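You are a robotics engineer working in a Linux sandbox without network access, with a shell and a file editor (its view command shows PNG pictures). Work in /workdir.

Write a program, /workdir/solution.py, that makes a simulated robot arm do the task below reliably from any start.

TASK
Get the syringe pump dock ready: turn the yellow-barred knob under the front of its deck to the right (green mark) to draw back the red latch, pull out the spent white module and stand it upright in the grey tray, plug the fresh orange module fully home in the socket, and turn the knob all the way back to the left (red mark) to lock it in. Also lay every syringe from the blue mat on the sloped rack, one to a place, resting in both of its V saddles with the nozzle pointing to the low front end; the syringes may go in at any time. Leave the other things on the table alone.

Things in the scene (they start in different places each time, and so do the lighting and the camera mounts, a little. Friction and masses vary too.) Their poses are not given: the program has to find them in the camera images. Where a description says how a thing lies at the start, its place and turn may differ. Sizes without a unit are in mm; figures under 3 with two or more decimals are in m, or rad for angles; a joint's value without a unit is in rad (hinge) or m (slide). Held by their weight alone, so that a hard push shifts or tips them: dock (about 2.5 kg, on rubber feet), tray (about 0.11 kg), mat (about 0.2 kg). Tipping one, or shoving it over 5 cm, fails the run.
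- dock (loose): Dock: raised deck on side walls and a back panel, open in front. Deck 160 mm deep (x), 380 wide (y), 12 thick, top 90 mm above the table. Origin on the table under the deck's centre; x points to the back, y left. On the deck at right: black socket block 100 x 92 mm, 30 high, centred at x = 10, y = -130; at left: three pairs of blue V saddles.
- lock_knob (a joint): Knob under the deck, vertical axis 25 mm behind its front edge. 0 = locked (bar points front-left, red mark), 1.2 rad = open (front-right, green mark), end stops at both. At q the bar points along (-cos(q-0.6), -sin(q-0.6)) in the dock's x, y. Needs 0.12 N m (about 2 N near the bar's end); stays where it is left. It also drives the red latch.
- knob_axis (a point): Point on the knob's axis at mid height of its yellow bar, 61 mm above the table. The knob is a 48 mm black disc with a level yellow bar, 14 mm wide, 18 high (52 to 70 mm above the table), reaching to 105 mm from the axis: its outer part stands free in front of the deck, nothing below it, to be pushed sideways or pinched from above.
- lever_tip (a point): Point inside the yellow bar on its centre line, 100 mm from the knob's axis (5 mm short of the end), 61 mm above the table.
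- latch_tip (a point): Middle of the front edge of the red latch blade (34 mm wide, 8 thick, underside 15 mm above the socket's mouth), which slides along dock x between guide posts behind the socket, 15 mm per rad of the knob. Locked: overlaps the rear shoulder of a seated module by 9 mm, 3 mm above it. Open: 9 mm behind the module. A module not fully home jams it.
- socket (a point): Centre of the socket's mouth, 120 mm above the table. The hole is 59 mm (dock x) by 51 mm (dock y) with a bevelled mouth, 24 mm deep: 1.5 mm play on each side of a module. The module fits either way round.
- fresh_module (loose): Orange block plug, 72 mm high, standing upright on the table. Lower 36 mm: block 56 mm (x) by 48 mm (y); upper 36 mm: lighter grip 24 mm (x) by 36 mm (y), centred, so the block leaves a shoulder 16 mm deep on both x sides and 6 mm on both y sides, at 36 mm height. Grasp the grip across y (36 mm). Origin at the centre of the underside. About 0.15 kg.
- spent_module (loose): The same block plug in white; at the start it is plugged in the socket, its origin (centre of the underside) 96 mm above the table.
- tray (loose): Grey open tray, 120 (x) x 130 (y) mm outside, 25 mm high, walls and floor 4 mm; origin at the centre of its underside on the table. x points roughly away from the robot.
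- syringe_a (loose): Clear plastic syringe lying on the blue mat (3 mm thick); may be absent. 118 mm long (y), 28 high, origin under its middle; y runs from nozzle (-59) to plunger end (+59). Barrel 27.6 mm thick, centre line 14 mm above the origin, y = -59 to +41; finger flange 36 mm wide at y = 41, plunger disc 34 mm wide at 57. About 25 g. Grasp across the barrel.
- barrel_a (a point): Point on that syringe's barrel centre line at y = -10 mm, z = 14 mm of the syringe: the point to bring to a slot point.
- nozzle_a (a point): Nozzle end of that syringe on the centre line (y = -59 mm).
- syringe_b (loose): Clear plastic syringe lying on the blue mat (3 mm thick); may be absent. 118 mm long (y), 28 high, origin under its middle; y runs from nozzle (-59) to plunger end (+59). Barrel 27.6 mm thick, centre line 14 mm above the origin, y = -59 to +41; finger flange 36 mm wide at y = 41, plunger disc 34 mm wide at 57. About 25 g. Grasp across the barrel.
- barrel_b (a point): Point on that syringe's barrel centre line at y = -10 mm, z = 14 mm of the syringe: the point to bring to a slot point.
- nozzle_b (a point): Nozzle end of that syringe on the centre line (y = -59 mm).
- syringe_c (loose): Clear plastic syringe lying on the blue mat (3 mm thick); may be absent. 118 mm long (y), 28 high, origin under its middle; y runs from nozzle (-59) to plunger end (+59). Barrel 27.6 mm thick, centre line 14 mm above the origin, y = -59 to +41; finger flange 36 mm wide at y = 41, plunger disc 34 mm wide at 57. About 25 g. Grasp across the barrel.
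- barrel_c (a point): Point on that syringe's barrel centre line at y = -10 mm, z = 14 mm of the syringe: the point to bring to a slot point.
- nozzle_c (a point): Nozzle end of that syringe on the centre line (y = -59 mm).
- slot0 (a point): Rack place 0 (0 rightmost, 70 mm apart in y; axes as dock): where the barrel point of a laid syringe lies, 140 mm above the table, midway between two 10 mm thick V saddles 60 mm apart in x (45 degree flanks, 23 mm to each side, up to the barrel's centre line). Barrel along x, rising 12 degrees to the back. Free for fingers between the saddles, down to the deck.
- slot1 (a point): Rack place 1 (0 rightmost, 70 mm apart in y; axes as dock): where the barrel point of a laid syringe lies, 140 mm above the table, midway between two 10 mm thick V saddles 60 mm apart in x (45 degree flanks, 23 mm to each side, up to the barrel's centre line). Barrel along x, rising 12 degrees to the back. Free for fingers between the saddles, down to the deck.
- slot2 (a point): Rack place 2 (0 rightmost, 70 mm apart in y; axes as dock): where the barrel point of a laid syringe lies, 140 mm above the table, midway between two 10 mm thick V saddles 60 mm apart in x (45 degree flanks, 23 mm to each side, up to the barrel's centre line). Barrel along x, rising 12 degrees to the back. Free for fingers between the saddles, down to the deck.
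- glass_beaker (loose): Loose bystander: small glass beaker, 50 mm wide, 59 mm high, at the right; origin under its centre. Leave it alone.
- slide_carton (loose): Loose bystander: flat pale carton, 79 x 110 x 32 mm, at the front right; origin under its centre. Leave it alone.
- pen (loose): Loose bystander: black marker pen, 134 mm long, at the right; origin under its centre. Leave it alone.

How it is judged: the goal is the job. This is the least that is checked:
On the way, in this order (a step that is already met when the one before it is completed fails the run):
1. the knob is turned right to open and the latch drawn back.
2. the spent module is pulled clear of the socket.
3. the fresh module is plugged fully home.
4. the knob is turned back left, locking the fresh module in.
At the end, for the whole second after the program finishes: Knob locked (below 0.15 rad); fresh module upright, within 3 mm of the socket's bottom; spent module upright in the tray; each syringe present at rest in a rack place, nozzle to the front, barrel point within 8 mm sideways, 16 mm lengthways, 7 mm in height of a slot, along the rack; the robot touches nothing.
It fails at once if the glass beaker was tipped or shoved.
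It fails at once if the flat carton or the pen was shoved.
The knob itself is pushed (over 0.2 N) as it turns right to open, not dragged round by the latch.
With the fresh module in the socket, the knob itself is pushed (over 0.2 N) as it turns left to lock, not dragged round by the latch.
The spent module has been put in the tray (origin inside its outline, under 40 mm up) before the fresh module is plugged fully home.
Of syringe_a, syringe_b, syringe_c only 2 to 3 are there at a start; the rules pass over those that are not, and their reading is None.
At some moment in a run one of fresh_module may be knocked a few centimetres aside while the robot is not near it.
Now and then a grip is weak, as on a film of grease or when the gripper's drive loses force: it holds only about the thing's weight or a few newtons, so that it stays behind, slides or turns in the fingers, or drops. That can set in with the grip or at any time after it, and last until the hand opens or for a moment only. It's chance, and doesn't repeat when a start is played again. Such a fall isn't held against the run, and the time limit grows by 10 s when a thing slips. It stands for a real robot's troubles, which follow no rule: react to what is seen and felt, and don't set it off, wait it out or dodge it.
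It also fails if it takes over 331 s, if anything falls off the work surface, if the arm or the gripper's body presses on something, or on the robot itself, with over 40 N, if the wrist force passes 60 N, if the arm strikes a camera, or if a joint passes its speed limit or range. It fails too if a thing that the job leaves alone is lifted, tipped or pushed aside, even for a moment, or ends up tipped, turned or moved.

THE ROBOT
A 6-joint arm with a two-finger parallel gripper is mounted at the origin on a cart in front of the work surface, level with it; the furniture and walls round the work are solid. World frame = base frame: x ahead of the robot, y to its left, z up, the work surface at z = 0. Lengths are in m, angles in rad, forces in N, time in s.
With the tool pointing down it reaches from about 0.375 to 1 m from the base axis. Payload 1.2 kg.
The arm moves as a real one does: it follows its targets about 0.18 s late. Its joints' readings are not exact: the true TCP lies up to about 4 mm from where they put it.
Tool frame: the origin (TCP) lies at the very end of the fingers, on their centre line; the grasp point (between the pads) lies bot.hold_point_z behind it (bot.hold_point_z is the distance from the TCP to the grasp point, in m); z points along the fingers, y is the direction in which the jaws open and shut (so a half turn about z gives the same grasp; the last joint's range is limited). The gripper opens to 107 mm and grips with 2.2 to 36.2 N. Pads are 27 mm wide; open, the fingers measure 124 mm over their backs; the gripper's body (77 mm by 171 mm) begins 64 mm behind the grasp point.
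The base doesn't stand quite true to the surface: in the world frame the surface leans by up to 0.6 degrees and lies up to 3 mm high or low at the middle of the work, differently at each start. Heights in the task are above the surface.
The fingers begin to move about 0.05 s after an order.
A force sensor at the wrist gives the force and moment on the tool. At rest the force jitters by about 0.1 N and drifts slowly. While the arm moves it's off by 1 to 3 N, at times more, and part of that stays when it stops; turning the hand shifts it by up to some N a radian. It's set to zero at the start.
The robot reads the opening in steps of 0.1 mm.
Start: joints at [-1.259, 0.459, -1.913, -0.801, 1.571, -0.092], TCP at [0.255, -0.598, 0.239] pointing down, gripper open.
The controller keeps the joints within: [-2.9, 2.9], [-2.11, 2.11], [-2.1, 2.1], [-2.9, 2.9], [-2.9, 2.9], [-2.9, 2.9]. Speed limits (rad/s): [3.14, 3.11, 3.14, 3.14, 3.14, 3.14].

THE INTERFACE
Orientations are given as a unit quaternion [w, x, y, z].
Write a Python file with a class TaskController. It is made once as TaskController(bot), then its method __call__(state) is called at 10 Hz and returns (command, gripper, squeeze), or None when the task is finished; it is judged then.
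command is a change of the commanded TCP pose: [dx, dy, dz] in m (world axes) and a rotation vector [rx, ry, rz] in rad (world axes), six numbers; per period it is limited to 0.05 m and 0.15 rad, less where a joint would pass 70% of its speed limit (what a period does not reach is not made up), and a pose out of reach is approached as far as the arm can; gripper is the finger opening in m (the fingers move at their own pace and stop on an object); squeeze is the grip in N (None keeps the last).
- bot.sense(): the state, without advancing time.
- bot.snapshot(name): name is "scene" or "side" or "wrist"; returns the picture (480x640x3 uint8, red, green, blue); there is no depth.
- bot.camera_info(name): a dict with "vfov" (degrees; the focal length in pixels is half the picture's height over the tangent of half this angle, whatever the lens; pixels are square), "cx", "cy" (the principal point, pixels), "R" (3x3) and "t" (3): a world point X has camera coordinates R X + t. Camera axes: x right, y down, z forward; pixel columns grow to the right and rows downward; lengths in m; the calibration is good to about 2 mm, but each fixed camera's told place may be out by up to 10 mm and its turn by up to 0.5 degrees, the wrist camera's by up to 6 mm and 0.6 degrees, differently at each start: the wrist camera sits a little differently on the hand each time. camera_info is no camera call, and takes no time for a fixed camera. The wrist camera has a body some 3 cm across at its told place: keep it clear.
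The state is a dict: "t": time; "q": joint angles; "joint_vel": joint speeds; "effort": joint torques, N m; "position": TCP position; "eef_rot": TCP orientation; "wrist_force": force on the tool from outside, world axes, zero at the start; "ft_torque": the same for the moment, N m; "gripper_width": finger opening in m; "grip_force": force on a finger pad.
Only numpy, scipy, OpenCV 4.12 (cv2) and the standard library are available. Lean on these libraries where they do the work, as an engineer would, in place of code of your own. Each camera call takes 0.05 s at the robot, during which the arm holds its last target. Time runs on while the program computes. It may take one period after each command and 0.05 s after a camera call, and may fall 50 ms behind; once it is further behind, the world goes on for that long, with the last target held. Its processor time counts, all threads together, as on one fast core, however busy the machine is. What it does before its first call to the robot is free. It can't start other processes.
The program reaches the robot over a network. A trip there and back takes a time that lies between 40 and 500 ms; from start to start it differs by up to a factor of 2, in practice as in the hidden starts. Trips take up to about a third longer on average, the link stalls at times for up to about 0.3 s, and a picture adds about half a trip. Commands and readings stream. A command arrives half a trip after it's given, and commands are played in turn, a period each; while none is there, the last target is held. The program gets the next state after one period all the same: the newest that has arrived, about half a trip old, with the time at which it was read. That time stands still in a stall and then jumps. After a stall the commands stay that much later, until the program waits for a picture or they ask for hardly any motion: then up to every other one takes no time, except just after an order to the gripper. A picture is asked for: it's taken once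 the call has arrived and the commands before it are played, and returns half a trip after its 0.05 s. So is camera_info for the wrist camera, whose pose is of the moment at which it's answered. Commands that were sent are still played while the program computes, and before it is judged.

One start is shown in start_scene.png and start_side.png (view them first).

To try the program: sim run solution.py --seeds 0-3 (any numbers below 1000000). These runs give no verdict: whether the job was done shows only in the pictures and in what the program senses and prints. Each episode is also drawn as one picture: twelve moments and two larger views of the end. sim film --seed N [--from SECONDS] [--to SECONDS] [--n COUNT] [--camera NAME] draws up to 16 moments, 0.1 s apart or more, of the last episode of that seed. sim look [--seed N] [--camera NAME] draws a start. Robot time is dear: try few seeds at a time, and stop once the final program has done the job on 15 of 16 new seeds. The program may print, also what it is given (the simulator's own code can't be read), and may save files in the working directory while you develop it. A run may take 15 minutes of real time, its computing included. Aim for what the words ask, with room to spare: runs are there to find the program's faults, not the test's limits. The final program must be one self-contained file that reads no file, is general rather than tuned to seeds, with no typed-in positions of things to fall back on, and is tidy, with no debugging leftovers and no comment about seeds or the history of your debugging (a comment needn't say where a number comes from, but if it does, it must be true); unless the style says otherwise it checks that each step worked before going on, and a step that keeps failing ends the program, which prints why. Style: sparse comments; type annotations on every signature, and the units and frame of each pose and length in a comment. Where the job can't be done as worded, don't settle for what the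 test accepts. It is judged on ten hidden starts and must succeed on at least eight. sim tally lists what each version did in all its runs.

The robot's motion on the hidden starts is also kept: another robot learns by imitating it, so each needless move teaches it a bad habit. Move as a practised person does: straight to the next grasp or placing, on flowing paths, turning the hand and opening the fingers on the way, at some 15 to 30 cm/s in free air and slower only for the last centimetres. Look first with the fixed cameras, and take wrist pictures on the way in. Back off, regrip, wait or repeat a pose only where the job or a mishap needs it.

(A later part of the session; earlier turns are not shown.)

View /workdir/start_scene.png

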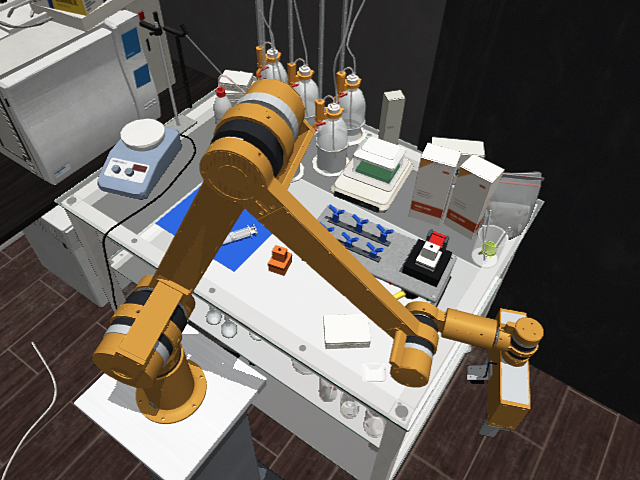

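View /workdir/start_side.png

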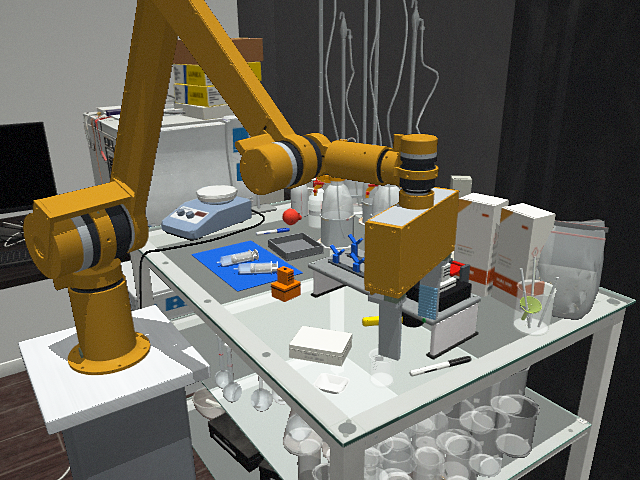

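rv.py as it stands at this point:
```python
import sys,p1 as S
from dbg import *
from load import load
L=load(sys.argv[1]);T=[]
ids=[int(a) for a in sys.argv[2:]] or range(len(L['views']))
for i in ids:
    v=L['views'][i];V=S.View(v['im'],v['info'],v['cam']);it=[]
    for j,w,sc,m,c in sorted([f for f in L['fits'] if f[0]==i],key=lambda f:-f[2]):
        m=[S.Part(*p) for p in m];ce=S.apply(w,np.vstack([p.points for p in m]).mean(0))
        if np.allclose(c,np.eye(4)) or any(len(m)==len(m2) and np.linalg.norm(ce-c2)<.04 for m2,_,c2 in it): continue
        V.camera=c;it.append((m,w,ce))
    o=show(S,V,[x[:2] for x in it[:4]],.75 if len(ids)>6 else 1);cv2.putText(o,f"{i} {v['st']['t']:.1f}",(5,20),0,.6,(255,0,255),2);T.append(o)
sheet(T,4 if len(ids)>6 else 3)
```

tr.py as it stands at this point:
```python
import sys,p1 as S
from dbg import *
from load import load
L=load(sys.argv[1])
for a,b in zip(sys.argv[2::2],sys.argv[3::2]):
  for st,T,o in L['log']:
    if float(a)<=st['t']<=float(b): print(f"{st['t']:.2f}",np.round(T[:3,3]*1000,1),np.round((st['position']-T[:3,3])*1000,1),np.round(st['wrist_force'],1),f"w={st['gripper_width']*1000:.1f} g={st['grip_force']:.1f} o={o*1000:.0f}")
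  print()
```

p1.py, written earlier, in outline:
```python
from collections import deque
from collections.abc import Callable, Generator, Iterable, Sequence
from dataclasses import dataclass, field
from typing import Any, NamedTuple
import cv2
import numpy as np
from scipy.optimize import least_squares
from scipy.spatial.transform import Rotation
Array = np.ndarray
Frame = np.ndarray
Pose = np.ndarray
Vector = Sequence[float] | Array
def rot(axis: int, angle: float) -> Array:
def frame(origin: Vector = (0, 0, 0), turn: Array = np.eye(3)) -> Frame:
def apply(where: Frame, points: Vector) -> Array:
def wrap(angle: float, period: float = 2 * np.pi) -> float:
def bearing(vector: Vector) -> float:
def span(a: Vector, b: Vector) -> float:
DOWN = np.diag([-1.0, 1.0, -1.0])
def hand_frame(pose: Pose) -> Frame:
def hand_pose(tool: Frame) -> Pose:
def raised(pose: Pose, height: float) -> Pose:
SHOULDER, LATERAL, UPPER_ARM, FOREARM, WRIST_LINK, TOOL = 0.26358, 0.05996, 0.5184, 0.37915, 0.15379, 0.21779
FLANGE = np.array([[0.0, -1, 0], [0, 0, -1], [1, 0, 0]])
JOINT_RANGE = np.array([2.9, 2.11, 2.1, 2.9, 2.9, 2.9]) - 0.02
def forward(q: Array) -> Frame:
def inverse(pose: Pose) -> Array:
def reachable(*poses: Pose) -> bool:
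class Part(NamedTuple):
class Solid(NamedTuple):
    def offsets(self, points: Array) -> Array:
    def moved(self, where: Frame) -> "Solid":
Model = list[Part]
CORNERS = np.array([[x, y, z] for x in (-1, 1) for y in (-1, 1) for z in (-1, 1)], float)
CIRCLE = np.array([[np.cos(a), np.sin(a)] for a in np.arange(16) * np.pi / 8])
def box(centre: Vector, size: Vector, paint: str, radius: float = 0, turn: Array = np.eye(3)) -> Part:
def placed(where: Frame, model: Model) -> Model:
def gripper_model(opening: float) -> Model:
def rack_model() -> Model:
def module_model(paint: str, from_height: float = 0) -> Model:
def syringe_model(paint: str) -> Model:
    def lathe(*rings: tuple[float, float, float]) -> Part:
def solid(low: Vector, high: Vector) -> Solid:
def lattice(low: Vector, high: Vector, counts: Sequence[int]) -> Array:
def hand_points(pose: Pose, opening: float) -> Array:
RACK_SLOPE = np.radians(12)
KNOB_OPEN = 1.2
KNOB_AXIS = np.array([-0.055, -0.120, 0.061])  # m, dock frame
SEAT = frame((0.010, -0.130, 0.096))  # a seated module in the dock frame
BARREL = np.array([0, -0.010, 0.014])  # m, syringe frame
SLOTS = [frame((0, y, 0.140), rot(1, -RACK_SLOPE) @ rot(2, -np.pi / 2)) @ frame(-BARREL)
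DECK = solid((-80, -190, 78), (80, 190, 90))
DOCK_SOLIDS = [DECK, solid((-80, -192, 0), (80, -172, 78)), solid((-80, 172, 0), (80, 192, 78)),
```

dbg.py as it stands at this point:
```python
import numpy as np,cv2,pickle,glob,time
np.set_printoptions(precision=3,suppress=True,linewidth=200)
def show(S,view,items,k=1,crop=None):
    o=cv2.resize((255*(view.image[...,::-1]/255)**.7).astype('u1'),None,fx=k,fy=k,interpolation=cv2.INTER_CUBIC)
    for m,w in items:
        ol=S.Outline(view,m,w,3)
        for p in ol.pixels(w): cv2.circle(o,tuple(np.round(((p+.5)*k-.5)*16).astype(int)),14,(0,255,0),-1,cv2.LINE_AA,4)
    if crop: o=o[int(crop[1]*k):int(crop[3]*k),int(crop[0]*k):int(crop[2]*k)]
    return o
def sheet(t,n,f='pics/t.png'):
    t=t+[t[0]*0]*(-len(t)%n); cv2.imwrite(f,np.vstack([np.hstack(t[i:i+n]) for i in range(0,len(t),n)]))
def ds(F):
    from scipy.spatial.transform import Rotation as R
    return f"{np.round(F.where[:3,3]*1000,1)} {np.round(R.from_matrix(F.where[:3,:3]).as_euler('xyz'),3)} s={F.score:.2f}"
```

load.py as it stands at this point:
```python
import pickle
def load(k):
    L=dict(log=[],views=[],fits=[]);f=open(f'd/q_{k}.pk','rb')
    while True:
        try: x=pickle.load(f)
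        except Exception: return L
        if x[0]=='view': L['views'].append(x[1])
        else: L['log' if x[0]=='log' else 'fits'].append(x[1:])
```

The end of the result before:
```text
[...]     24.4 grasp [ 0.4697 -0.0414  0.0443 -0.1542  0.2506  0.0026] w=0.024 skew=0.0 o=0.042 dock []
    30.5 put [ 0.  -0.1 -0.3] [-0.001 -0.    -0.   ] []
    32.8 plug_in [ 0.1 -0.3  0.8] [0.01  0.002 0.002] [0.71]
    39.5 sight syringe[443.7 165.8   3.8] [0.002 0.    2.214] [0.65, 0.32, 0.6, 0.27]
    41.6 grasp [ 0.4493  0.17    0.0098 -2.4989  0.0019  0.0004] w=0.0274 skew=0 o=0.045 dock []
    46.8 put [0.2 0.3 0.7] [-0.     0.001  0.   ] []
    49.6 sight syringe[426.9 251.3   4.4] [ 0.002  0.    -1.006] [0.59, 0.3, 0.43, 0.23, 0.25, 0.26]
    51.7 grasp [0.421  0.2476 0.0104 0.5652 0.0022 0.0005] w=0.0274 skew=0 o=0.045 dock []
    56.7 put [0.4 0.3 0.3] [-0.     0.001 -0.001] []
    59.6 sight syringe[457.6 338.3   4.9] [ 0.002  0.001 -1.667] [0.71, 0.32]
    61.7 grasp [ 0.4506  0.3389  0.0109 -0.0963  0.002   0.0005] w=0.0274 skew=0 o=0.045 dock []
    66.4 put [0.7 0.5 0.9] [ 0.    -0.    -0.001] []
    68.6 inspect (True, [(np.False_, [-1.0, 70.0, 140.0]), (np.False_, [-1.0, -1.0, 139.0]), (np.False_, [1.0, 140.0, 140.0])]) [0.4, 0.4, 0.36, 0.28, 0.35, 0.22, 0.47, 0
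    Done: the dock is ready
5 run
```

```bash
cd /workdir && sed -n '/^seed 3/,/^seed 4/p' o | cut -c1-200 | sed -n 10,40p; python3 rv.py 9964 7 8 9 10 11 12 13 14 15; python3 tr.py 9964 23.5 31.5
```

View /workdir/pics/t.png

```text
    13.4 grasp [ 0.5768 -0.2586  0.1407  0.0272  0.4511 -0.0008] w=0.036 skew=0.0 o=0.054 tray []
    17.2 in_hand [-0.4  0.   0.9] [ 0.    -0.006  0.   ] [0.64, 0.48]
    19.4 put [-0.1  0.8  3.4] [-0.     0.001  0.001] [0.71, 0.72]
    19.7 survey_loose_things [[0.621, 0.291], [0.411, 0.189], [0.449, 0.294], [0.43, -0.032]] [1.0, 0.6, 0.85, 0.56, 0.97, 0.56]
    22.9 sight fresh module[434.  -30.2  -2.1] [-0.008 -0.004  1.569] [0.94, 0.46]
    26.1 grasp [ 0.4356 -0.0304  0.0426 -0.0032  0.2579  0.0039] w=0.024 skew=0.0 o=0.042 dock []
    29.2 in_hand [-0.  -0.  -0.1] [0.003 0.    0.   ] [0.98, 0.98]
    29.2 update_dock [ 558.4 -130.1   -8.8] [ 0.005 -0.01   0.024] [0.46, 0.47, 0.46]
    The fresh module stopped 29 mm short: looking again
    31.8 in_hand [0.  0.2 2.9] [-0.002  0.     0.   ] [0.79, 0.93]
    31.8 update_dock [ 559.7 -129.5   -8.9] [ 0.013 -0.045  0.04 ] [0.44, 0.48, 0.49]
    The fresh module stopped 33 mm short: looking again
    34.2 in_hand [-0.  -0.3 -0.1] [-0.001  0.     0.   ] [0.8, 0.97]
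    34.2 update_dock [ 560.  -129.1   -8.5] [ 0.015 -0.049  0.041] [0.51]
    The fresh module stopped 33 mm short: looking again
    Trouble with the fresh module: it does not go down into its place
    42.0 search fresh module[388.9 -36.9  -0.6] [ 0.006 -0.003 -1.585] [0.39, 0.35, 0.49, 0.16, 0.51, 0.45, 0.33, 0.12]
    44.6 sight fresh module[388.8 -36.4  -4.4] [ 0.007  0.007 -1.584] [0.94]
    46.5 grasp [ 0.3884 -0.0387  0.0403 -1.5863  0.2433  0.0076] w=0.036 skew=0.0 o=0.054 dock []
    49.6 in_hand [-0.7  0.   2.4] [ 0.    -0.003  0.   ] [0.94, 0.97]
    49.6 update_dock [ 561.7 -127.5   -1.2] [ 0.013 -0.037  0.032] [0.56]
    52.0 put [0.4 0.  2.3] [ 0.    -0.001  0.   ] []
    53.7 update_dock [ 561.  -126.2   -1.2] [ 0.01  -0.036  0.04 ] [0.87]
    53.7 read_knob 1.194 [0.96]
    53.7 plug_in [ 0.  -0.2 -0.3] [0.001 0.003 0.003] [0.71]
    56.7 read_knob 0.001 [0.81]
    60.0 sight syringe[416.2 188.5   2.2] [ 0.001  0.    -2.636] [0.7, 0.3, 0.73, 0.44]
    62.2 grasp [ 0.4129  0.1946  0.0082 -1.0652  0.0008  0.0003] w=0.0274 skew=0 o=0.045 dock []
    65.1 in_hand [0. 0. 0.] [0. 0. 0.] [0.93, 0.64]
    65.1 update_dock [ 561.5 -128.8   -2. ] [ 0.003 -0.014  0.036] [0.77]
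    67.0 put [0.2 0.6 2.3] [-0.     0.001 -0.   ] []
23.53 [431.9 -29.3 112.6] [-1.8  0.4  3.2] [ 0.4 -0.  -0.3] w=42.0 g=0.0 o=42
23.62 [432.3 -29.4 111.4] [-2.   0.4  3.7] [ 0.7  0.2 -0.1] w=42.0 g=0.0 o=42
23.73 [432.8 -29.6 110.2] [-2.2  0.4  4.1] [ 0.3 -0.  -0.3] w=42.0 g=0.0 o=42
23.83 [433.2 -29.7 109. ] [-2.3  0.3  4.2] [ 0.5  0.7 -0.1] w=42.0 g=0.0 o=42
23.93 [433.6 -29.8 107.8] [-2.3  0.2  4.4] [0.6 0.3 0.4] w=42.0 g=0.0 o=42
24.02 [434.1 -29.9 106.6] [-2.4 -0.   4.7] [1.1 0.9 0.1] w=42.0 g=0.0 o=42
24.13 [434.5 -30.1 105.4] [-2.3 -0.1  4.6] [-0.3  0.1  0.1] w=42.0 g=0.0 o=42
24.23 [434.9 -30.2 103.6] [-2.4 -0.2  5.3] [ 0.1 -0.2  0.1] w=42.0 g=0.0 o=42
24.33 [435.2 -30.3  99.5] [-2.3 -0.2  8.1] [ 0.2  0.4 -0.9] w=42.0 g=0.0 o=42
24.43 [435.5 -30.3  93.2] [-2.1 -0.2 13.4] [-0.4 -0.2  0.3] w=42.0 g=0.0 o=42
24.52 [435.6 -30.4  85.6] [-1.8 -0.3 19.8] [-0.2 -0.3  0.2] w=42.0 g=0.0 o=42
24.62 [435.6 -30.4  77.3] [-1.4 -0.3 26.4] [-0.  -0.1  0.2] w=42.0 g=0.0 o=42
24.73 [435.6 -30.4  70.2] [-0.8 -0.4 30.3] [ 0.1 -0.7  0.1] w=42.0 g=0.0 o=42
24.83 [435.6 -30.4  64.2] [-0.2 -0.4 31.7] [ 0.  -0.  -0.4] w=42.0 g=0.0 o=42
24.93 [435.6 -30.4  58.4] [ 0.  -0.4 31.6] [ 0.4 -0.1  0. ] w=42.0 g=0.0 o=42
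25.02 [435.6 -30.4  53. ] [ 0.1 -0.4 29.3] [0.4 0.3 0.1] w=42.0 g=0.0 o=42
25.13 [435.6 -30.4  48.5] [-0.  -0.4 25.6] [ 0.2  0.2 -0.6] w=42.0 g=0.0 o=42
25.23 [435.6 -30.4  45.3] [-0.1 -0.4 22.5] [ 0.4  0.  -0.7] w=42.0 g=0.0 o=42
25.32 [435.6 -30.4  43.5] [-0.1 -0.3 18.3] [ 0.1 -0.2  0.4] w=42.0 g=0.0 o=42
25.43 [435.6 -30.4  42.7] [-0.1 -0.3 13.5] [-0.3  0.1  0.1] w=42.0 g=0.0 o=42
25.53 [435.6 -30.4  42.6] [-0.1 -0.2  8.4] [ 0.1 -0.3 -0.4] w=42.0 g=0.0 o=42
25.63 [435.6 -30.4  42.6] [-0.1 -0.2  4.7] [ 0.3 -0.5 -0.1] w=42.0 g=0.0 o=0
25.73 [435.6 -30.4  42.6] [-0.1 -0.1  2.4] [-0.2 -0.1 -0. ] w=42.0 g=0.0 o=0
25.82 [435.6 -30.4  42.6] [-0.1 -0.1  1. ] [ 0.2 -0.1 -0.2] w=42.0 g=0.0 o=0
25.92 [435.6 -30.4  42.6] [-0.  -0.1  0.4] [ 0.1 -0.2 -0. ] w=36.3 g=0.0 o=0
26.03 [435.6 -30.4  42.6] [-0.  -0.2  0.2] [-0.  -0.1  2.4] w=24.0 g=22.0 o=0
26.13 [435.6 -30.4  43.3] [-0.  -0.2 -0.5] [0.1 0.  2.5] w=24.0 g=22.0 o=0
26.23 [435.6 -30.4  45.6] [-0.  -0.1 -2.8] [0.2 0.3 3.5] w=24.0 g=22.0 o=0
26.33 [435.6 -30.4  49.3] [-0.  -0.1 -6.5] [0.3 0.2 4.8] w=24.0 g=22.0 o=0
26.43 [435.7 -30.5  55.9] [ -0.1  -0.  -13.1] [0.3 0.1 5.1] w=24.0 g=22.0 o=0
26.52 [436.1 -31.2  67.3] [ -0.5   0.6 -24.6] [-0.1 -0.2  0.4] w=24.0 g=19.1 o=0
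26.62 [437.1 -32.9  84.1] [ -1.9   2.4 -40.6] [-0.  -0.2 -2.2] w=24.0 g=18.5 o=0
26.73 [438.8 -35.7 106.3] [ -4.    5.3 -59.6] [-0.2 -0.5 -2.3] w=24.0 g=18.5 o=0
26.83 [442.1 -41.2 130.7] [ -7.2  10.8 -77.4] [ 0.3  0.3 -1.8] w=24.0 g=18.5 o=0
26.93 [447.9 -50.8 152.7] [-12.3  20.1 -89.5] [ 0.2  0.2 -2.9] w=24.0 g=18.5 o=0
27.03 [455.8 -64.1 171.2] [-19.1  32.  -93.3] [ 0.4 -0.7 -2.5] w=24.0 g=18.5 o=0
27.12 [465.9 -81.1 185.2] [-27.9  46.9 -91.5] [ 0.1 -0.3 -2.3] w=24.0 g=18.5 o=0
27.23 [477.1 -99.8 195.3] [-35.5  60.3 -75.9] [-0.2  0.8 -2.7] w=24.0 g=18.5 o=0
27.32 [ 488.3 -118.5  202.7] [-42.1  71.9 -62.9] [-0.7  0.8 -2.2] w=24.0 g=18.5 o=0
27.43 [ 499.5 -137.3  207.3] [-46.5  79.5 -47.5] [-0.3  0.6 -2.2] w=24.0 g=18.5 o=0
27.53 [ 510.7 -156.   210.1] [-48.1  82.4 -32.7] [-0.1 -0.  -2.9] w=24.0 g=18.5 o=0
27.63 [ 521.9 -174.7  212.3] [-49.   84.  -22.1] [ 0.8 -0.3 -2.2] w=24.0 g=18.5 o=0
27.73 [ 533.1 -193.5  214.5] [-49.4  84.6 -15. ] [ 0.1 -0.2 -1.2] w=24.0 g=18.5 o=0
27.83 [ 544.3 -212.2  216.8] [-49.6  84.9 -10.9] [ 0.   0.3 -1.6] w=24.0 g=18.5 o=0
27.93 [ 554.9 -230.   218.1] [-49.1  84.   -8.1] [ 1.8  0.7 -3. ] w=24.0 g=18.5 o=0
28.02 [ 563.6 -244.4  216.4] [-47.5  81.4  -3.6] [-0.6  0.4 -2.9] w=24.0 g=18.5 o=0
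28.12 [ 569.4 -254.2  210.6] [-42.1  72.4   4.7] [ 0.5 -0.6 -2.4] w=24.0 g=18.5 o=0
28.22 [ 572.5 -259.3  202.7] [-34.9  60.4  14.7] [ 0.1 -0.3 -2.9] w=24.0 g=18.5 o=0
28.33 [ 573.3 -260.7  195.1] [-23.2  40.9  23.8] [-0.3  0.7 -0.6] w=24.0 g=18.5 o=0
28.43 [ 573.3 -260.7  190. ] [-14.8  26.6  28. ] [ 1.1 -0.1 -0.5] w=24.0 g=18.5 o=0
28.53 [ 573.3 -260.7  188.4] [-7.4 13.8 25. ] [-0.  -0.4 -2. ] w=24.0 g=18.5 o=0
28.63 [ 573.3 -260.7  188.4] [-3.2  6.3 18.3] [-0.2 -0.4 -2.4] w=24.0 g=18.5 o=0
28.73 [ 573.3 -260.7  188.4] [-1.4  2.8 11.8] [ 0.1 -0.1 -1.9] w=24.0 g=18.5 o=0
28.82 [ 573.3 -260.7  188.4] [-0.8  1.3  6.2] [-0.2  0.1 -2.3] w=24.0 g=18.5 o=0
28.93 [ 573.  -260.8  187.7] [-0.1  0.8  3.6] [-0.2 -0.2 -2.1] w=24.0 g=18.5 o=0
29.51 [ 572.4 -261.1  184.1] [0.8 0.3 4.2] [-0.1 -0.  -1.5] w=24.0 g=18.5 o=0
29.60 [ 571.6 -261.6  178.7] [1.6 0.8 9.6] [-0.  -0.  -1.6] w=24.0 g=18.5 o=0
29.68 [ 570.9 -262.   171.9] [ 2.4  1.1 16.4] [ 0.1  0.1 -1.5] w=24.0 g=18.5 o=0
29.80 [ 570.3 -262.3  165.3] [ 3.1  1.1 21.9] [-0.1  0.1 -1.5] w=24.0 g=18.5 o=0
29.91 [ 570.1 -262.4  160.4] [ 2.6  1.  23.5] [ 0.9 -0.6 -1.1] w=24.0 g=18.5 o=0
30.00 [ 570.1 -262.4  156.8] [ 1.9  0.7 22.8] [-0.1 -0.4 -1.3] w=24.0 g=18.5 o=0
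30.11 [ 570.1 -262.4  153.9] [ 1.   0.3 19. ] [ 0.1 -0.1 -1.3] w=24.0 g=18.5 o=0
30.19 [ 570.1 -262.4  151.4] [ 0.5  0.1 16.3] [-0.1 -0.4 -1.6] w=24.0 g=18.5 o=0
30.31 [ 570.1 -262.4  148.9] [ 0.1 -0.1 12.9] [ 0.1 -0.4  1.6] w=24.0 g=18.5 o=0
30.40 [ 570.2 -262.6  160.9] [0. 0. 0.] [ 2.5  2.2 18.8] w=24.0 g=22.0 o=0
30.50 [ 570.2 -262.6  161.6] [ 0.1 -0.  -0.9] [ 2.7  4.2 28.6] w=24.0 g=22.0 o=0
30.60 [ 570.2 -262.6  163.9] [ 0.3 -0.  -3.5] [ 3.3  5.8 37.3] w=24.0 g=22.0 o=0
30.70 [ 570.2 -262.5  167.6] [ 1.3 -0.  -8.1] [ 5.9  3.2 27.7] w=24.3 g=22.2 o=0
30.80 [ 570.2 -262.5  172.4] [  1.1   0.  -12.5] [ 3.3  1.6 12.2] w=24.1 g=21.8 o=0
30.91 [ 570.1 -262.5  176.8] [  0.7   0.2 -16.6] [0.8 0.7 1.9] w=24.1 g=21.7 o=0
31.01 [ 570.1 -262.4  179.7] [ -0.1   0.2 -18.9] [-0.1  0.4 -2.1] w=24.1 g=21.6 o=0
31.11 [ 570.1 -262.4  181.1] [ -0.4  -0.1 -17. ] [ 0.3 -0.3 -2. ] w=24.1 g=21.6 o=0
31.21 [ 570.1 -262.4  181.5] [ -0.2  -0.3 -12.4] [-0.2  0.3 -1.7] w=24.1 g=21.6 o=0
31.30 [ 570.1 -262.4  181.5] [-0.1 -0.3 -7.9] [ 0.1  0.  -1.7] w=24.1 g=21.6 o=0
31.41 [ 570.1 -262.4  181.5] [-0.  -0.4 -4.1] [-0.1  0.2 -1.6] w=24.1 g=21.6 o=0
31.49 [ 569.9 -262.7  179.3] [ 0.2 -0.  -0.1] [-0.1  0.2 -1.8] w=24.1 g=21.6 o=0
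```

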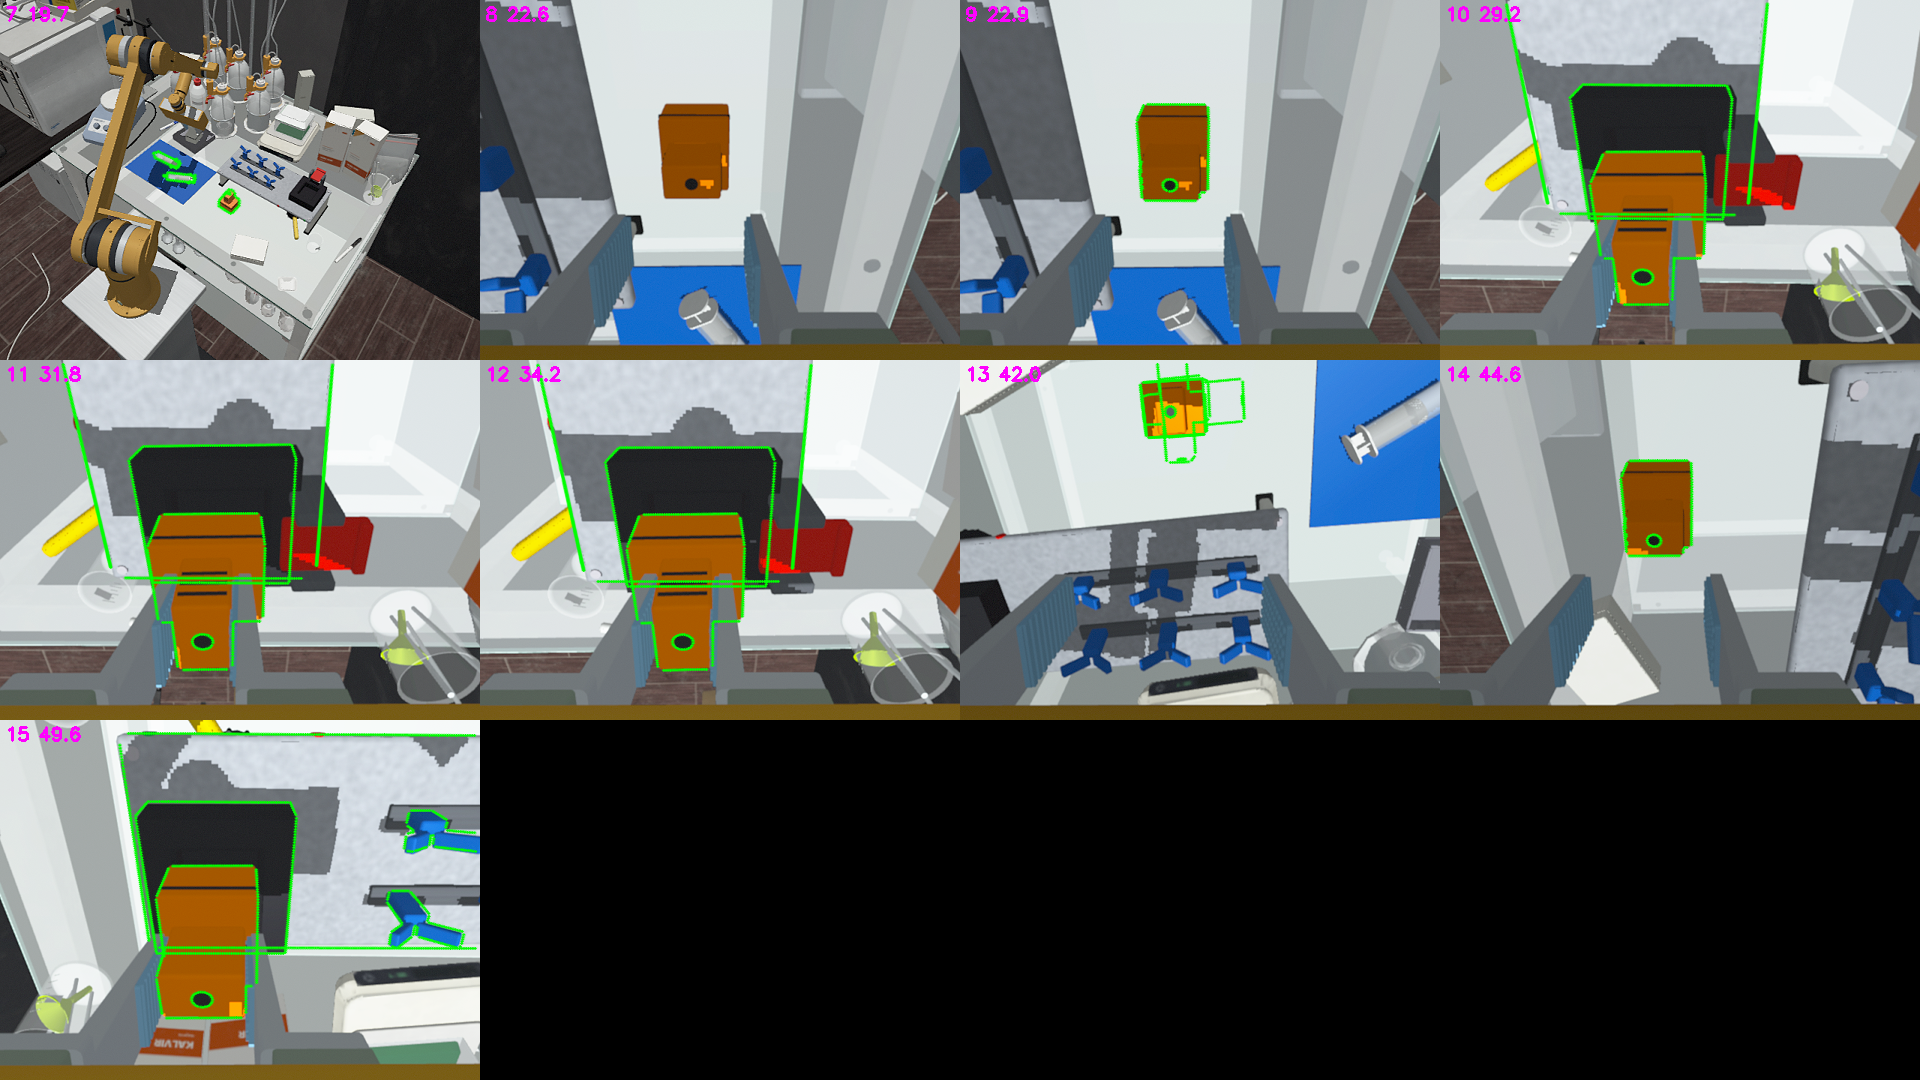

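```bash
cd /workdir && for k in 6667 8527 9964 7694 8045; do cp d/q_$k.pk keep/n_$k.pk; done; grep -E "^seed|update_dock|survey " o | cut -c1-130
cat > load.py <<'E'
import pickle,os
def load(k):
    L=dict(log=[],views=[],fits=[]);f=open(f'keep/{k}.pk' if '_' in k else f'd/q_{k}.pk','rb')
    while True:
        try: x=pickle.load(f)
        except Exception: return L
        if x[0]=='view': L['views'].append(x[1])
        else: L['log' if x[0]=='log' else 'fits'].append(x[1:])
E
cat > u1.py <<'E'
import p1 as S
from dbg import *
from load import load
T=[]
L=load('n_9964');docks=[f for f in L['fits'] if len(f[3])==len(S.DOCK)]
prior=[f for f in docks if f[0]==5][0][1] if any(f[0]==5 for f in docks) else [f for f in docks if f[0]==6][0][1]
v=L['views'][10];V=S.View(v['im'],v['info'],v['cam'])
lat=S.placed(S.frame((.018,0,0)),S.LATCH)
T.append(show(S,V,[(S.DOCK+lat,prior)],1.5))
L=load('f_8045');docks=[f for f in L['fits'] if len(f[3])==len(S.DOCK)]
prior=docks[-1][1];v=L['views'][21];V=S.View(v['im'],v['info'],v['cam'])
T.append(show(S,V,[(S.DOCK+lat,prior)],1.5))
sheet(T,2)
E
python3 u1.py
```

View /workdir/pics/t.png

```text
seed 1: ran (65.69 s, 2.73 s of it while the program computed)
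    5.4 survey dock [ 574.2 -162.8   -0.8] [0.002 0.005 0.144] tray [618.1 266.   -1.1] [-0.001  0.001 -0.142] [0.75, 0.73, 0.64, 
    11.2 update_dock [ 574.7 -165.5   -1. ] [-0.003  0.011  0.141] [0.73]
    27.1 update_dock [ 573.1 -165.7   -1. ] [-0.002  0.02   0.143] [0.89]
    31.4 update_dock [ 572.3 -164.1   -1.7] [-0.003  0.018  0.144] [0.85]
    43.0 update_dock [ 574.1 -165.4   -0.3] [-0.001  0.02   0.144] [0.86]
    53.3 update_dock [ 574.6 -165.8   -0.1] [-0.003  0.02   0.143] [0.81]
    57.1 update_dock [ 574.1 -166.1    0.2] [-0.003  0.022  0.143] [0.73]
    63.6 update_dock [ 573.9 -166.4   -0.1] [-0.003  0.022  0.143] [0.73]
seed 2: ran (74.3 s, 2.1 s of it while the program computed)
    5.3 survey dock [ 601.1 -178.4   -1.6] [0.009 0.003 0.066] tray [610.5 303.6  -2.8] [ 0.001  0.    -0.156] [0.69, 0.74, 0.86, 
    11.1 update_dock [ 601.5 -180.9   -1.6] [0.005 0.009 0.062] [0.78]
    27.0 update_dock [ 600.9 -180.6   -1.6] [0.007 0.01  0.063] [0.87]
    31.1 update_dock [ 599.7 -178.6   -2.6] [0.009 0.01  0.065] [0.87]
    42.5 update_dock [ 602.1 -180.7   -1.1] [0.006 0.01  0.064] [0.85]
    53.7 update_dock [ 603.7 -179.6   -1.3] [ 0.009 -0.002  0.063] [0.8]
    68.7 update_dock [ 602.9 -181.1   -0.5] [0.005 0.005 0.061] [0.67]
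    72.1 update_dock [ 602.1 -181.4   -0.7] [0.004 0.009 0.063] [0.65]
seed 3: ran (80.48 s, 2.54 s of it while the program computed)
    5.6 survey dock [ 558.1 -126.8   -2.3] [0.003 0.001 0.035] tray [615.8 289.6  -2.7] [-0.     0.001 -0.087] [0.53, 0.67, 0.49, 
    11.4 update_dock [ 559.4 -129.    -2.3] [ 0.001 -0.002  0.031] [0.73]
    29.2 update_dock [ 558.4 -130.1   -8.8] [ 0.005 -0.01   0.024] [0.46, 0.47, 0.46]
    31.8 update_dock [ 559.7 -129.5   -8.9] [ 0.013 -0.045  0.04 ] [0.44, 0.48, 0.49]
    34.2 update_dock [ 560.  -129.1   -8.5] [ 0.015 -0.049  0.041] [0.51]
    49.6 update_dock [ 561.7 -127.5   -1.2] [ 0.013 -0.037  0.032] [0.56]
    53.7 update_dock [ 561.  -126.2   -1.2] [ 0.01  -0.036  0.04 ] [0.87]
    65.1 update_dock [ 561.5 -128.8   -2. ] [ 0.003 -0.014  0.036] [0.77]
    75.0 update_dock [ 560.5 -129.3   -1.8] [ 0.001 -0.001  0.035] [0.79]
    78.3 update_dock [ 559.6 -129.7   -1.3] [-0.     0.003  0.033] [0.67]
seed 4: ran (62.1 s, 1.71 s of it while the program computed)
    5.7 survey dock [ 571.3 -179.9    3.2] [0.001 0.01  0.104] tray [602.2 249.9   3. ] [-0.    -0.001 -0.01 ] [0.67, 0.63, 0.97, 
    11.6 update_dock [ 573.5 -183.2    2.4] [-0.004  0.006  0.1  ] [0.67]
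    29.0 update_dock [ 572.  -183.1    2.4] [-0.004  0.011  0.104] [0.7]
    33.4 update_dock [ 570.9 -182.2    3.3] [-0.004  0.009  0.101] [0.82]
    45.7 update_dock [ 573.  -183.1    3.1] [-0.004  0.012  0.106] [0.75]
    56.3 update_dock [ 573.2 -183.5    3.4] [-0.005  0.014  0.103] [0.75]
    59.8 update_dock [ 572.8 -183.7    3.7] [-0.004  0.016  0.102] [0.6]
seed 5: ran (70.09 s, 2.07 s of it while the program computed)
    5.5 survey dock [ 562.  -121.5   -1.6] [ 0.005  0.004 -0.13 ] tray [622.4 317.4  -2.3] [ 0.     0.001 -0.109] [0.53, 0.7, 0.94
    11.3 update_dock [ 563.3 -124.3   -2.2] [ 0.003  0.003 -0.128] [0.76]
    27.8 update_dock [ 563.8 -122.5   -1.7] [ 0.004  0.003 -0.13 ] [0.62]
    32.8 update_dock [ 562.8 -122.6   -1.8] [ 0.004  0.001 -0.13 ] [0.8]
    44.9 update_dock [ 563.3 -124.4   -1.5] [ 0.005  0.006 -0.123] [0.77]
    54.5 update_dock [ 563.6 -125.    -0.9] [ 0.004  0.007 -0.128] [0.77]
    64.5 update_dock [ 563.9 -125.8   -0.4] [ 0.001  0.01  -0.128] [0.72]
    67.9 update_dock [ 563.5 -125.4   -0.8] [ 0.003  0.009 -0.127] [0.61]
seed 1 drawn, picture: /workdir/pics/film_47_1.png
seed 2 drawn, picture: /workdir/pics/film_47_2.png
seed 3 drawn, picture: /workdir/pics/film_47_3.png
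seed 4 drawn, picture: /workdir/pics/film_47_4.png
seed 5 drawn, picture: /workdir/pics/film_47_5.png
```

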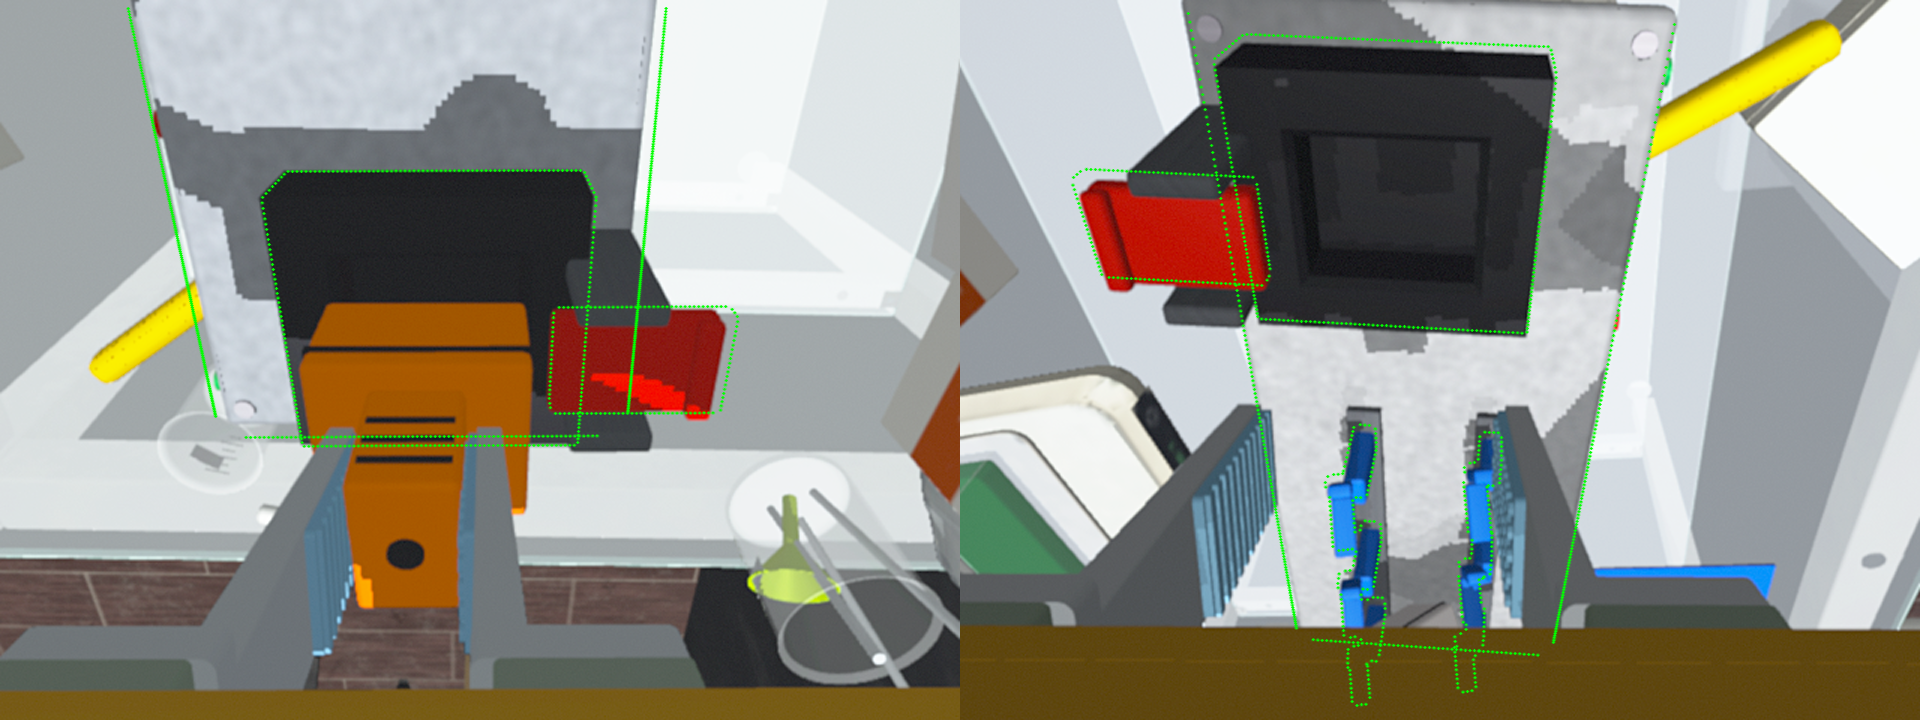

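```bash
cd /workdir && cat > rp.py <<'E'
import numpy as np
from load import load
from scipy.spatial.transform import Rotation as R
def wview(S,L,i,held=True):
    v=L['views'][i];st=v['st'];V=S.View(v['im'],v['info'],v['cam'])
    tool=S.frame(st['position'],R.from_quat(st['eef_rot'],scalar_first=True).as_matrix())
    V.hide(S.placed(tool,S.gripper_model(st['gripper_width'])));V.hidden[405:]=True
    if held and st['grip_force']>1:
        f=[f for f in L['fits'] if f[0]==i and len(f[3]) in(3,6)]
        if f: V.hide(S.placed(f[0][1],[S.Part(*p) for p in f[0][3]]))
    return V,tool
E
cat > u2.py <<'E'
import p1 as S
from dbg import *
from rp import *
for k in 'n_9964 n_8045 n_6667 n_8527 n_7694'.split():
    L=load(k);docks=[f for f in L['fits'] if len(f[3])==len(S.DOCK) and not np.allclose(f[4],np.eye(4))]
    ids=sorted({f[0] for f in docks});print(k)
    cur=None
    for i in ids:
        old=max([f for f in docks if f[0]==i],key=lambda f:f[2])
        if cur is None: cur=old[1];print(' ',i,ds(S.Fit(cur,old[2])));continue
        V,tool=wview(S,L,i)
        F=S.fit([V],S.DOCK[:-1],cur,(.002,.002,.0005,.0007,.0007,.005))
        loc=S.apply(np.linalg.inv(cur),tool[:3,3])*(1,1,0)+(0,0,.11)
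        print(' ',i,ds(F),'old s %.2f'%old[2],'new-old at tool',np.round((S.apply(F.where,loc)-S.apply(old[1],loc))*1000,1),'new-prior',np.round((S.apply(F.where,loc)-S.apply(cur,loc))*1000,1))
        cur=F.where
E
python3 u2.py
```

```text
n_9964
  2 [ 558.1 -126.8   -2.3] [0.003 0.001 0.035] s=0.89
  5 [ 559.1 -128.9   -2.1] [0.002 0.    0.032] s=0.88 old s 0.73 new-old at tool [ 0.  -0.  -0.1] new-prior [ 0.5 -2.1  0.3]
  10 [ 558.5 -128.6   -1.9] [0.002 0.    0.031] s=0.78 old s 0.47 new-old at tool [2.2 2.  7.2] new-prior [-0.7  0.3  0.2]
  11 [ 558.4 -128.3   -1.5] [0.002 0.    0.032] s=0.78 old s 0.49 new-old at tool [2.4 2.4 8.7] new-prior [-0.1  0.2  0.4]
  12 [ 558.3 -128.3   -1.4] [0.002 0.    0.032] s=0.79 old s 0.51 new-old at tool [2.4 2.4 8.8] new-prior [-0.   0.   0.1]
  15 [ 558.6 -128.6   -2.3] [0.002 0.    0.034] s=0.96 old s 0.56 new-old at tool [1.2 0.3 0.2] new-prior [ 0.5 -0.2 -0.9]
  16 [ 557.7 -127.    -2.7] [0.002 0.    0.037] s=0.93 old s 0.87 new-old at tool [0.1 0.5 3.2] new-prior [-0.5  1.4 -0.4]
  19 [ 560.1 -128.9   -2.1] [ 0.001 -0.     0.036] s=0.90 old s 0.77 new-old at tool [ 0.2  0.1 -0.1] new-prior [ 2.4 -1.9  0.6]
  21 [ 560.8 -129.3   -2. ] [ 0.001 -0.001  0.036] s=0.81 old s 0.79 new-old at tool [ 0.2  0.  -0.2] new-prior [ 0.6 -0.3  0.1]
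  22 [ 560.3 -129.6   -1.6] [ 0.001 -0.001  0.033] s=0.71 old s 0.67 new-old at tool [ 0.2 -0.  -0.2] new-prior [-0.5 -0.3  0.3]
n_8045
  2 [ 562.  -121.5   -1.6] [ 0.005  0.004 -0.13 ] s=0.85
  5 [ 563.3 -124.2   -2. ] [ 0.004  0.004 -0.128] s=0.92 old s 0.76 new-old at tool [-0. -0.  0.] new-prior [ 1.5 -2.7 -0.4]
  9 [ 563.1 -122.5   -2. ] [ 0.004  0.004 -0.125] s=0.73 old s 0.62 new-old at tool [-0.1 -0.1 -0.5] new-prior [0.1 1.7 0. ]
  10 [ 562.8 -122.5   -2. ] [ 0.004  0.004 -0.129] s=0.88 old s 0.80 new-old at tool [ 0.5 -0.1  0. ] new-prior [-0.8  0.3 -0. ]
  14 [ 563.9 -124.5   -1.8] [ 0.004  0.003 -0.123] s=0.90 old s 0.77 new-old at tool [ 0.3  0.  -0.3] new-prior [ 1.  -1.9  0.2]
  16 [ 564.4 -125.1   -1. ] [ 0.004  0.003 -0.127] s=0.77 old s 0.77 new-old at tool [ 0.2 -0.  -0.1] new-prior [ 0.7 -0.7  0.8]
  18 [ 565.1 -125.3   -0.3] [ 0.004  0.003 -0.125] s=0.68 old s 0.72 new-old at tool [-0.   0.2  0.5] new-prior [ 0.5 -0.2  0.7]
  19 [ 564.4 -125.4   -0.7] [ 0.004  0.003 -0.125] s=0.56 old s 0.61 new-old at tool [0.1 0.  0.2] new-prior [-0.7 -0.  -0.4]
n_6667
  2 [ 574.2 -162.8   -0.8] [0.002 0.005 0.144] s=0.85
  5 [ 575.3 -165.1   -0.8] [0.001 0.005 0.141] s=0.94 old s 0.73 new-old at tool [ 0.1 -0.1 -0.2] new-prior [ 0.7 -2.4  0.1]
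  9 [ 575.  -165.1   -1.1] [0.001 0.005 0.142] s=1.00 old s 0.89 new-old at tool [ 0.3 -0.  -0.3] new-prior [-0.1  0.  -0.3]
  10 [ 573.9 -163.4   -1.2] [0.    0.005 0.146] s=0.99 old s 0.85 new-old at tool [ 0.7 -0.  -1.3] new-prior [-0.5  1.6 -0.1]
  14 [ 576.  -165.    -0.8] [-0.     0.006  0.144] s=0.96 old s 0.86 new-old at tool [ 0.4  0.  -0.4] new-prior [ 2.1 -1.6  0.4]
  16 [ 576.7 -165.2   -0.4] [-0.     0.006  0.145] s=0.80 old s 0.81 new-old at tool [ 0.4  0.  -0. ] new-prior [ 0.7 -0.2  0.4]
  17 [ 576.  -165.6   -0.1] [-0.001  0.006  0.143] s=0.67 old s 0.73 new-old at tool [ 0.3 -0.   0. ] new-prior [-0.6 -0.3  0.3]
  21 [ 575.9 -165.8   -0.3] [-0.001  0.006  0.143] s=0.67 old s 0.73 new-old at tool [0.3 0.  0.2] new-prior [-0.1 -0.2 -0.3]
n_8527
  2 [ 601.1 -178.4   -1.6] [0.009 0.003 0.066] s=0.90
  5 [ 602.1 -180.5   -1.3] [0.009 0.003 0.062] s=0.92 old s 0.78 new-old at tool [ 0.  -0.  -0.1] new-prior [ 0.5 -2.1  0.3]
  9 [ 602.  -180.4   -1.7] [0.008 0.003 0.063] s=0.97 old s 0.87 new-old at tool [ 0.3 -0.  -0.3] new-prior [ 0.1  0.1 -0.4]
  10 [ 600.6 -178.5   -2.2] [0.008 0.003 0.063] s=0.95 old s 0.87 new-old at tool [-0.2  0.2 -0.3] new-prior [-1.5  1.9 -0.5]
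  13 [ 603.1 -180.5   -1.4] [0.008 0.003 0.065] s=0.93 old s 0.85 new-old at tool [ 0.3 -0.  -0.3] new-prior [ 2.5 -1.8  0.9]
  15 [ 603.  -179.8   -1.7] [0.007 0.002 0.064] s=0.71 old s 0.80 new-old at tool [-0.3 -0.1 -0.4] new-prior [-0.1  0.6 -0.3]
  17 [ 603.8 -180.8   -1. ] [0.007 0.002 0.062] s=0.71 old s 0.67 new-old at tool [ 0.4  0.  -0.2] new-prior [ 1.1 -0.9  0.6]
  18 [ 603.1 -181.1   -0.9] [0.007 0.002 0.064] s=0.57 old s 0.65 new-old at tool [ 0.2 -0.1  0.1] new-prior [-0.8 -0.2  0.1]
n_7694
  2 [ 571.3 -179.9    3.2] [0.001 0.01  0.104] s=0.87
  5 [ 572.8 -182.9    2.8] [0.    0.009 0.102] s=0.89 old s 0.67 new-old at tool [ 0.1 -0.1 -0.2] new-prior [ 1.4 -3.  -0.3]
  9 [ 572.4 -182.7    2.4] [-0.     0.009  0.104] s=0.97 old s 0.70 new-old at tool [ 0.3 -0.  -0.5] new-prior [-0.3  0.3 -0.4]
  10 [ 571.1 -181.5    2.9] [-0.     0.009  0.103] s=0.91 old s 0.82 new-old at tool [ 0.6  0.2 -0.9] new-prior [-1.4  1.3  0.5]
  14 [ 573.6 -182.8    2.8] [-0.001  0.009  0.107] s=0.90 old s 0.75 new-old at tool [ 0.2 -0.  -0.3] new-prior [ 2.4 -1.3 -0.1]
  16 [ 574.  -183.2    3.2] [-0.002  0.009  0.104] s=0.81 old s 0.75 new-old at tool [ 0.2 -0.   0. ] new-prior [ 0.5 -0.3  0.4]
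  17 [ 573.7 -183.5    3.4] [-0.002  0.009  0.103] s=0.68 old s 0.60 new-old at tool [ 0.2 -0.1 -0.2] new-prior [-0.2 -0.3  0.1]
```

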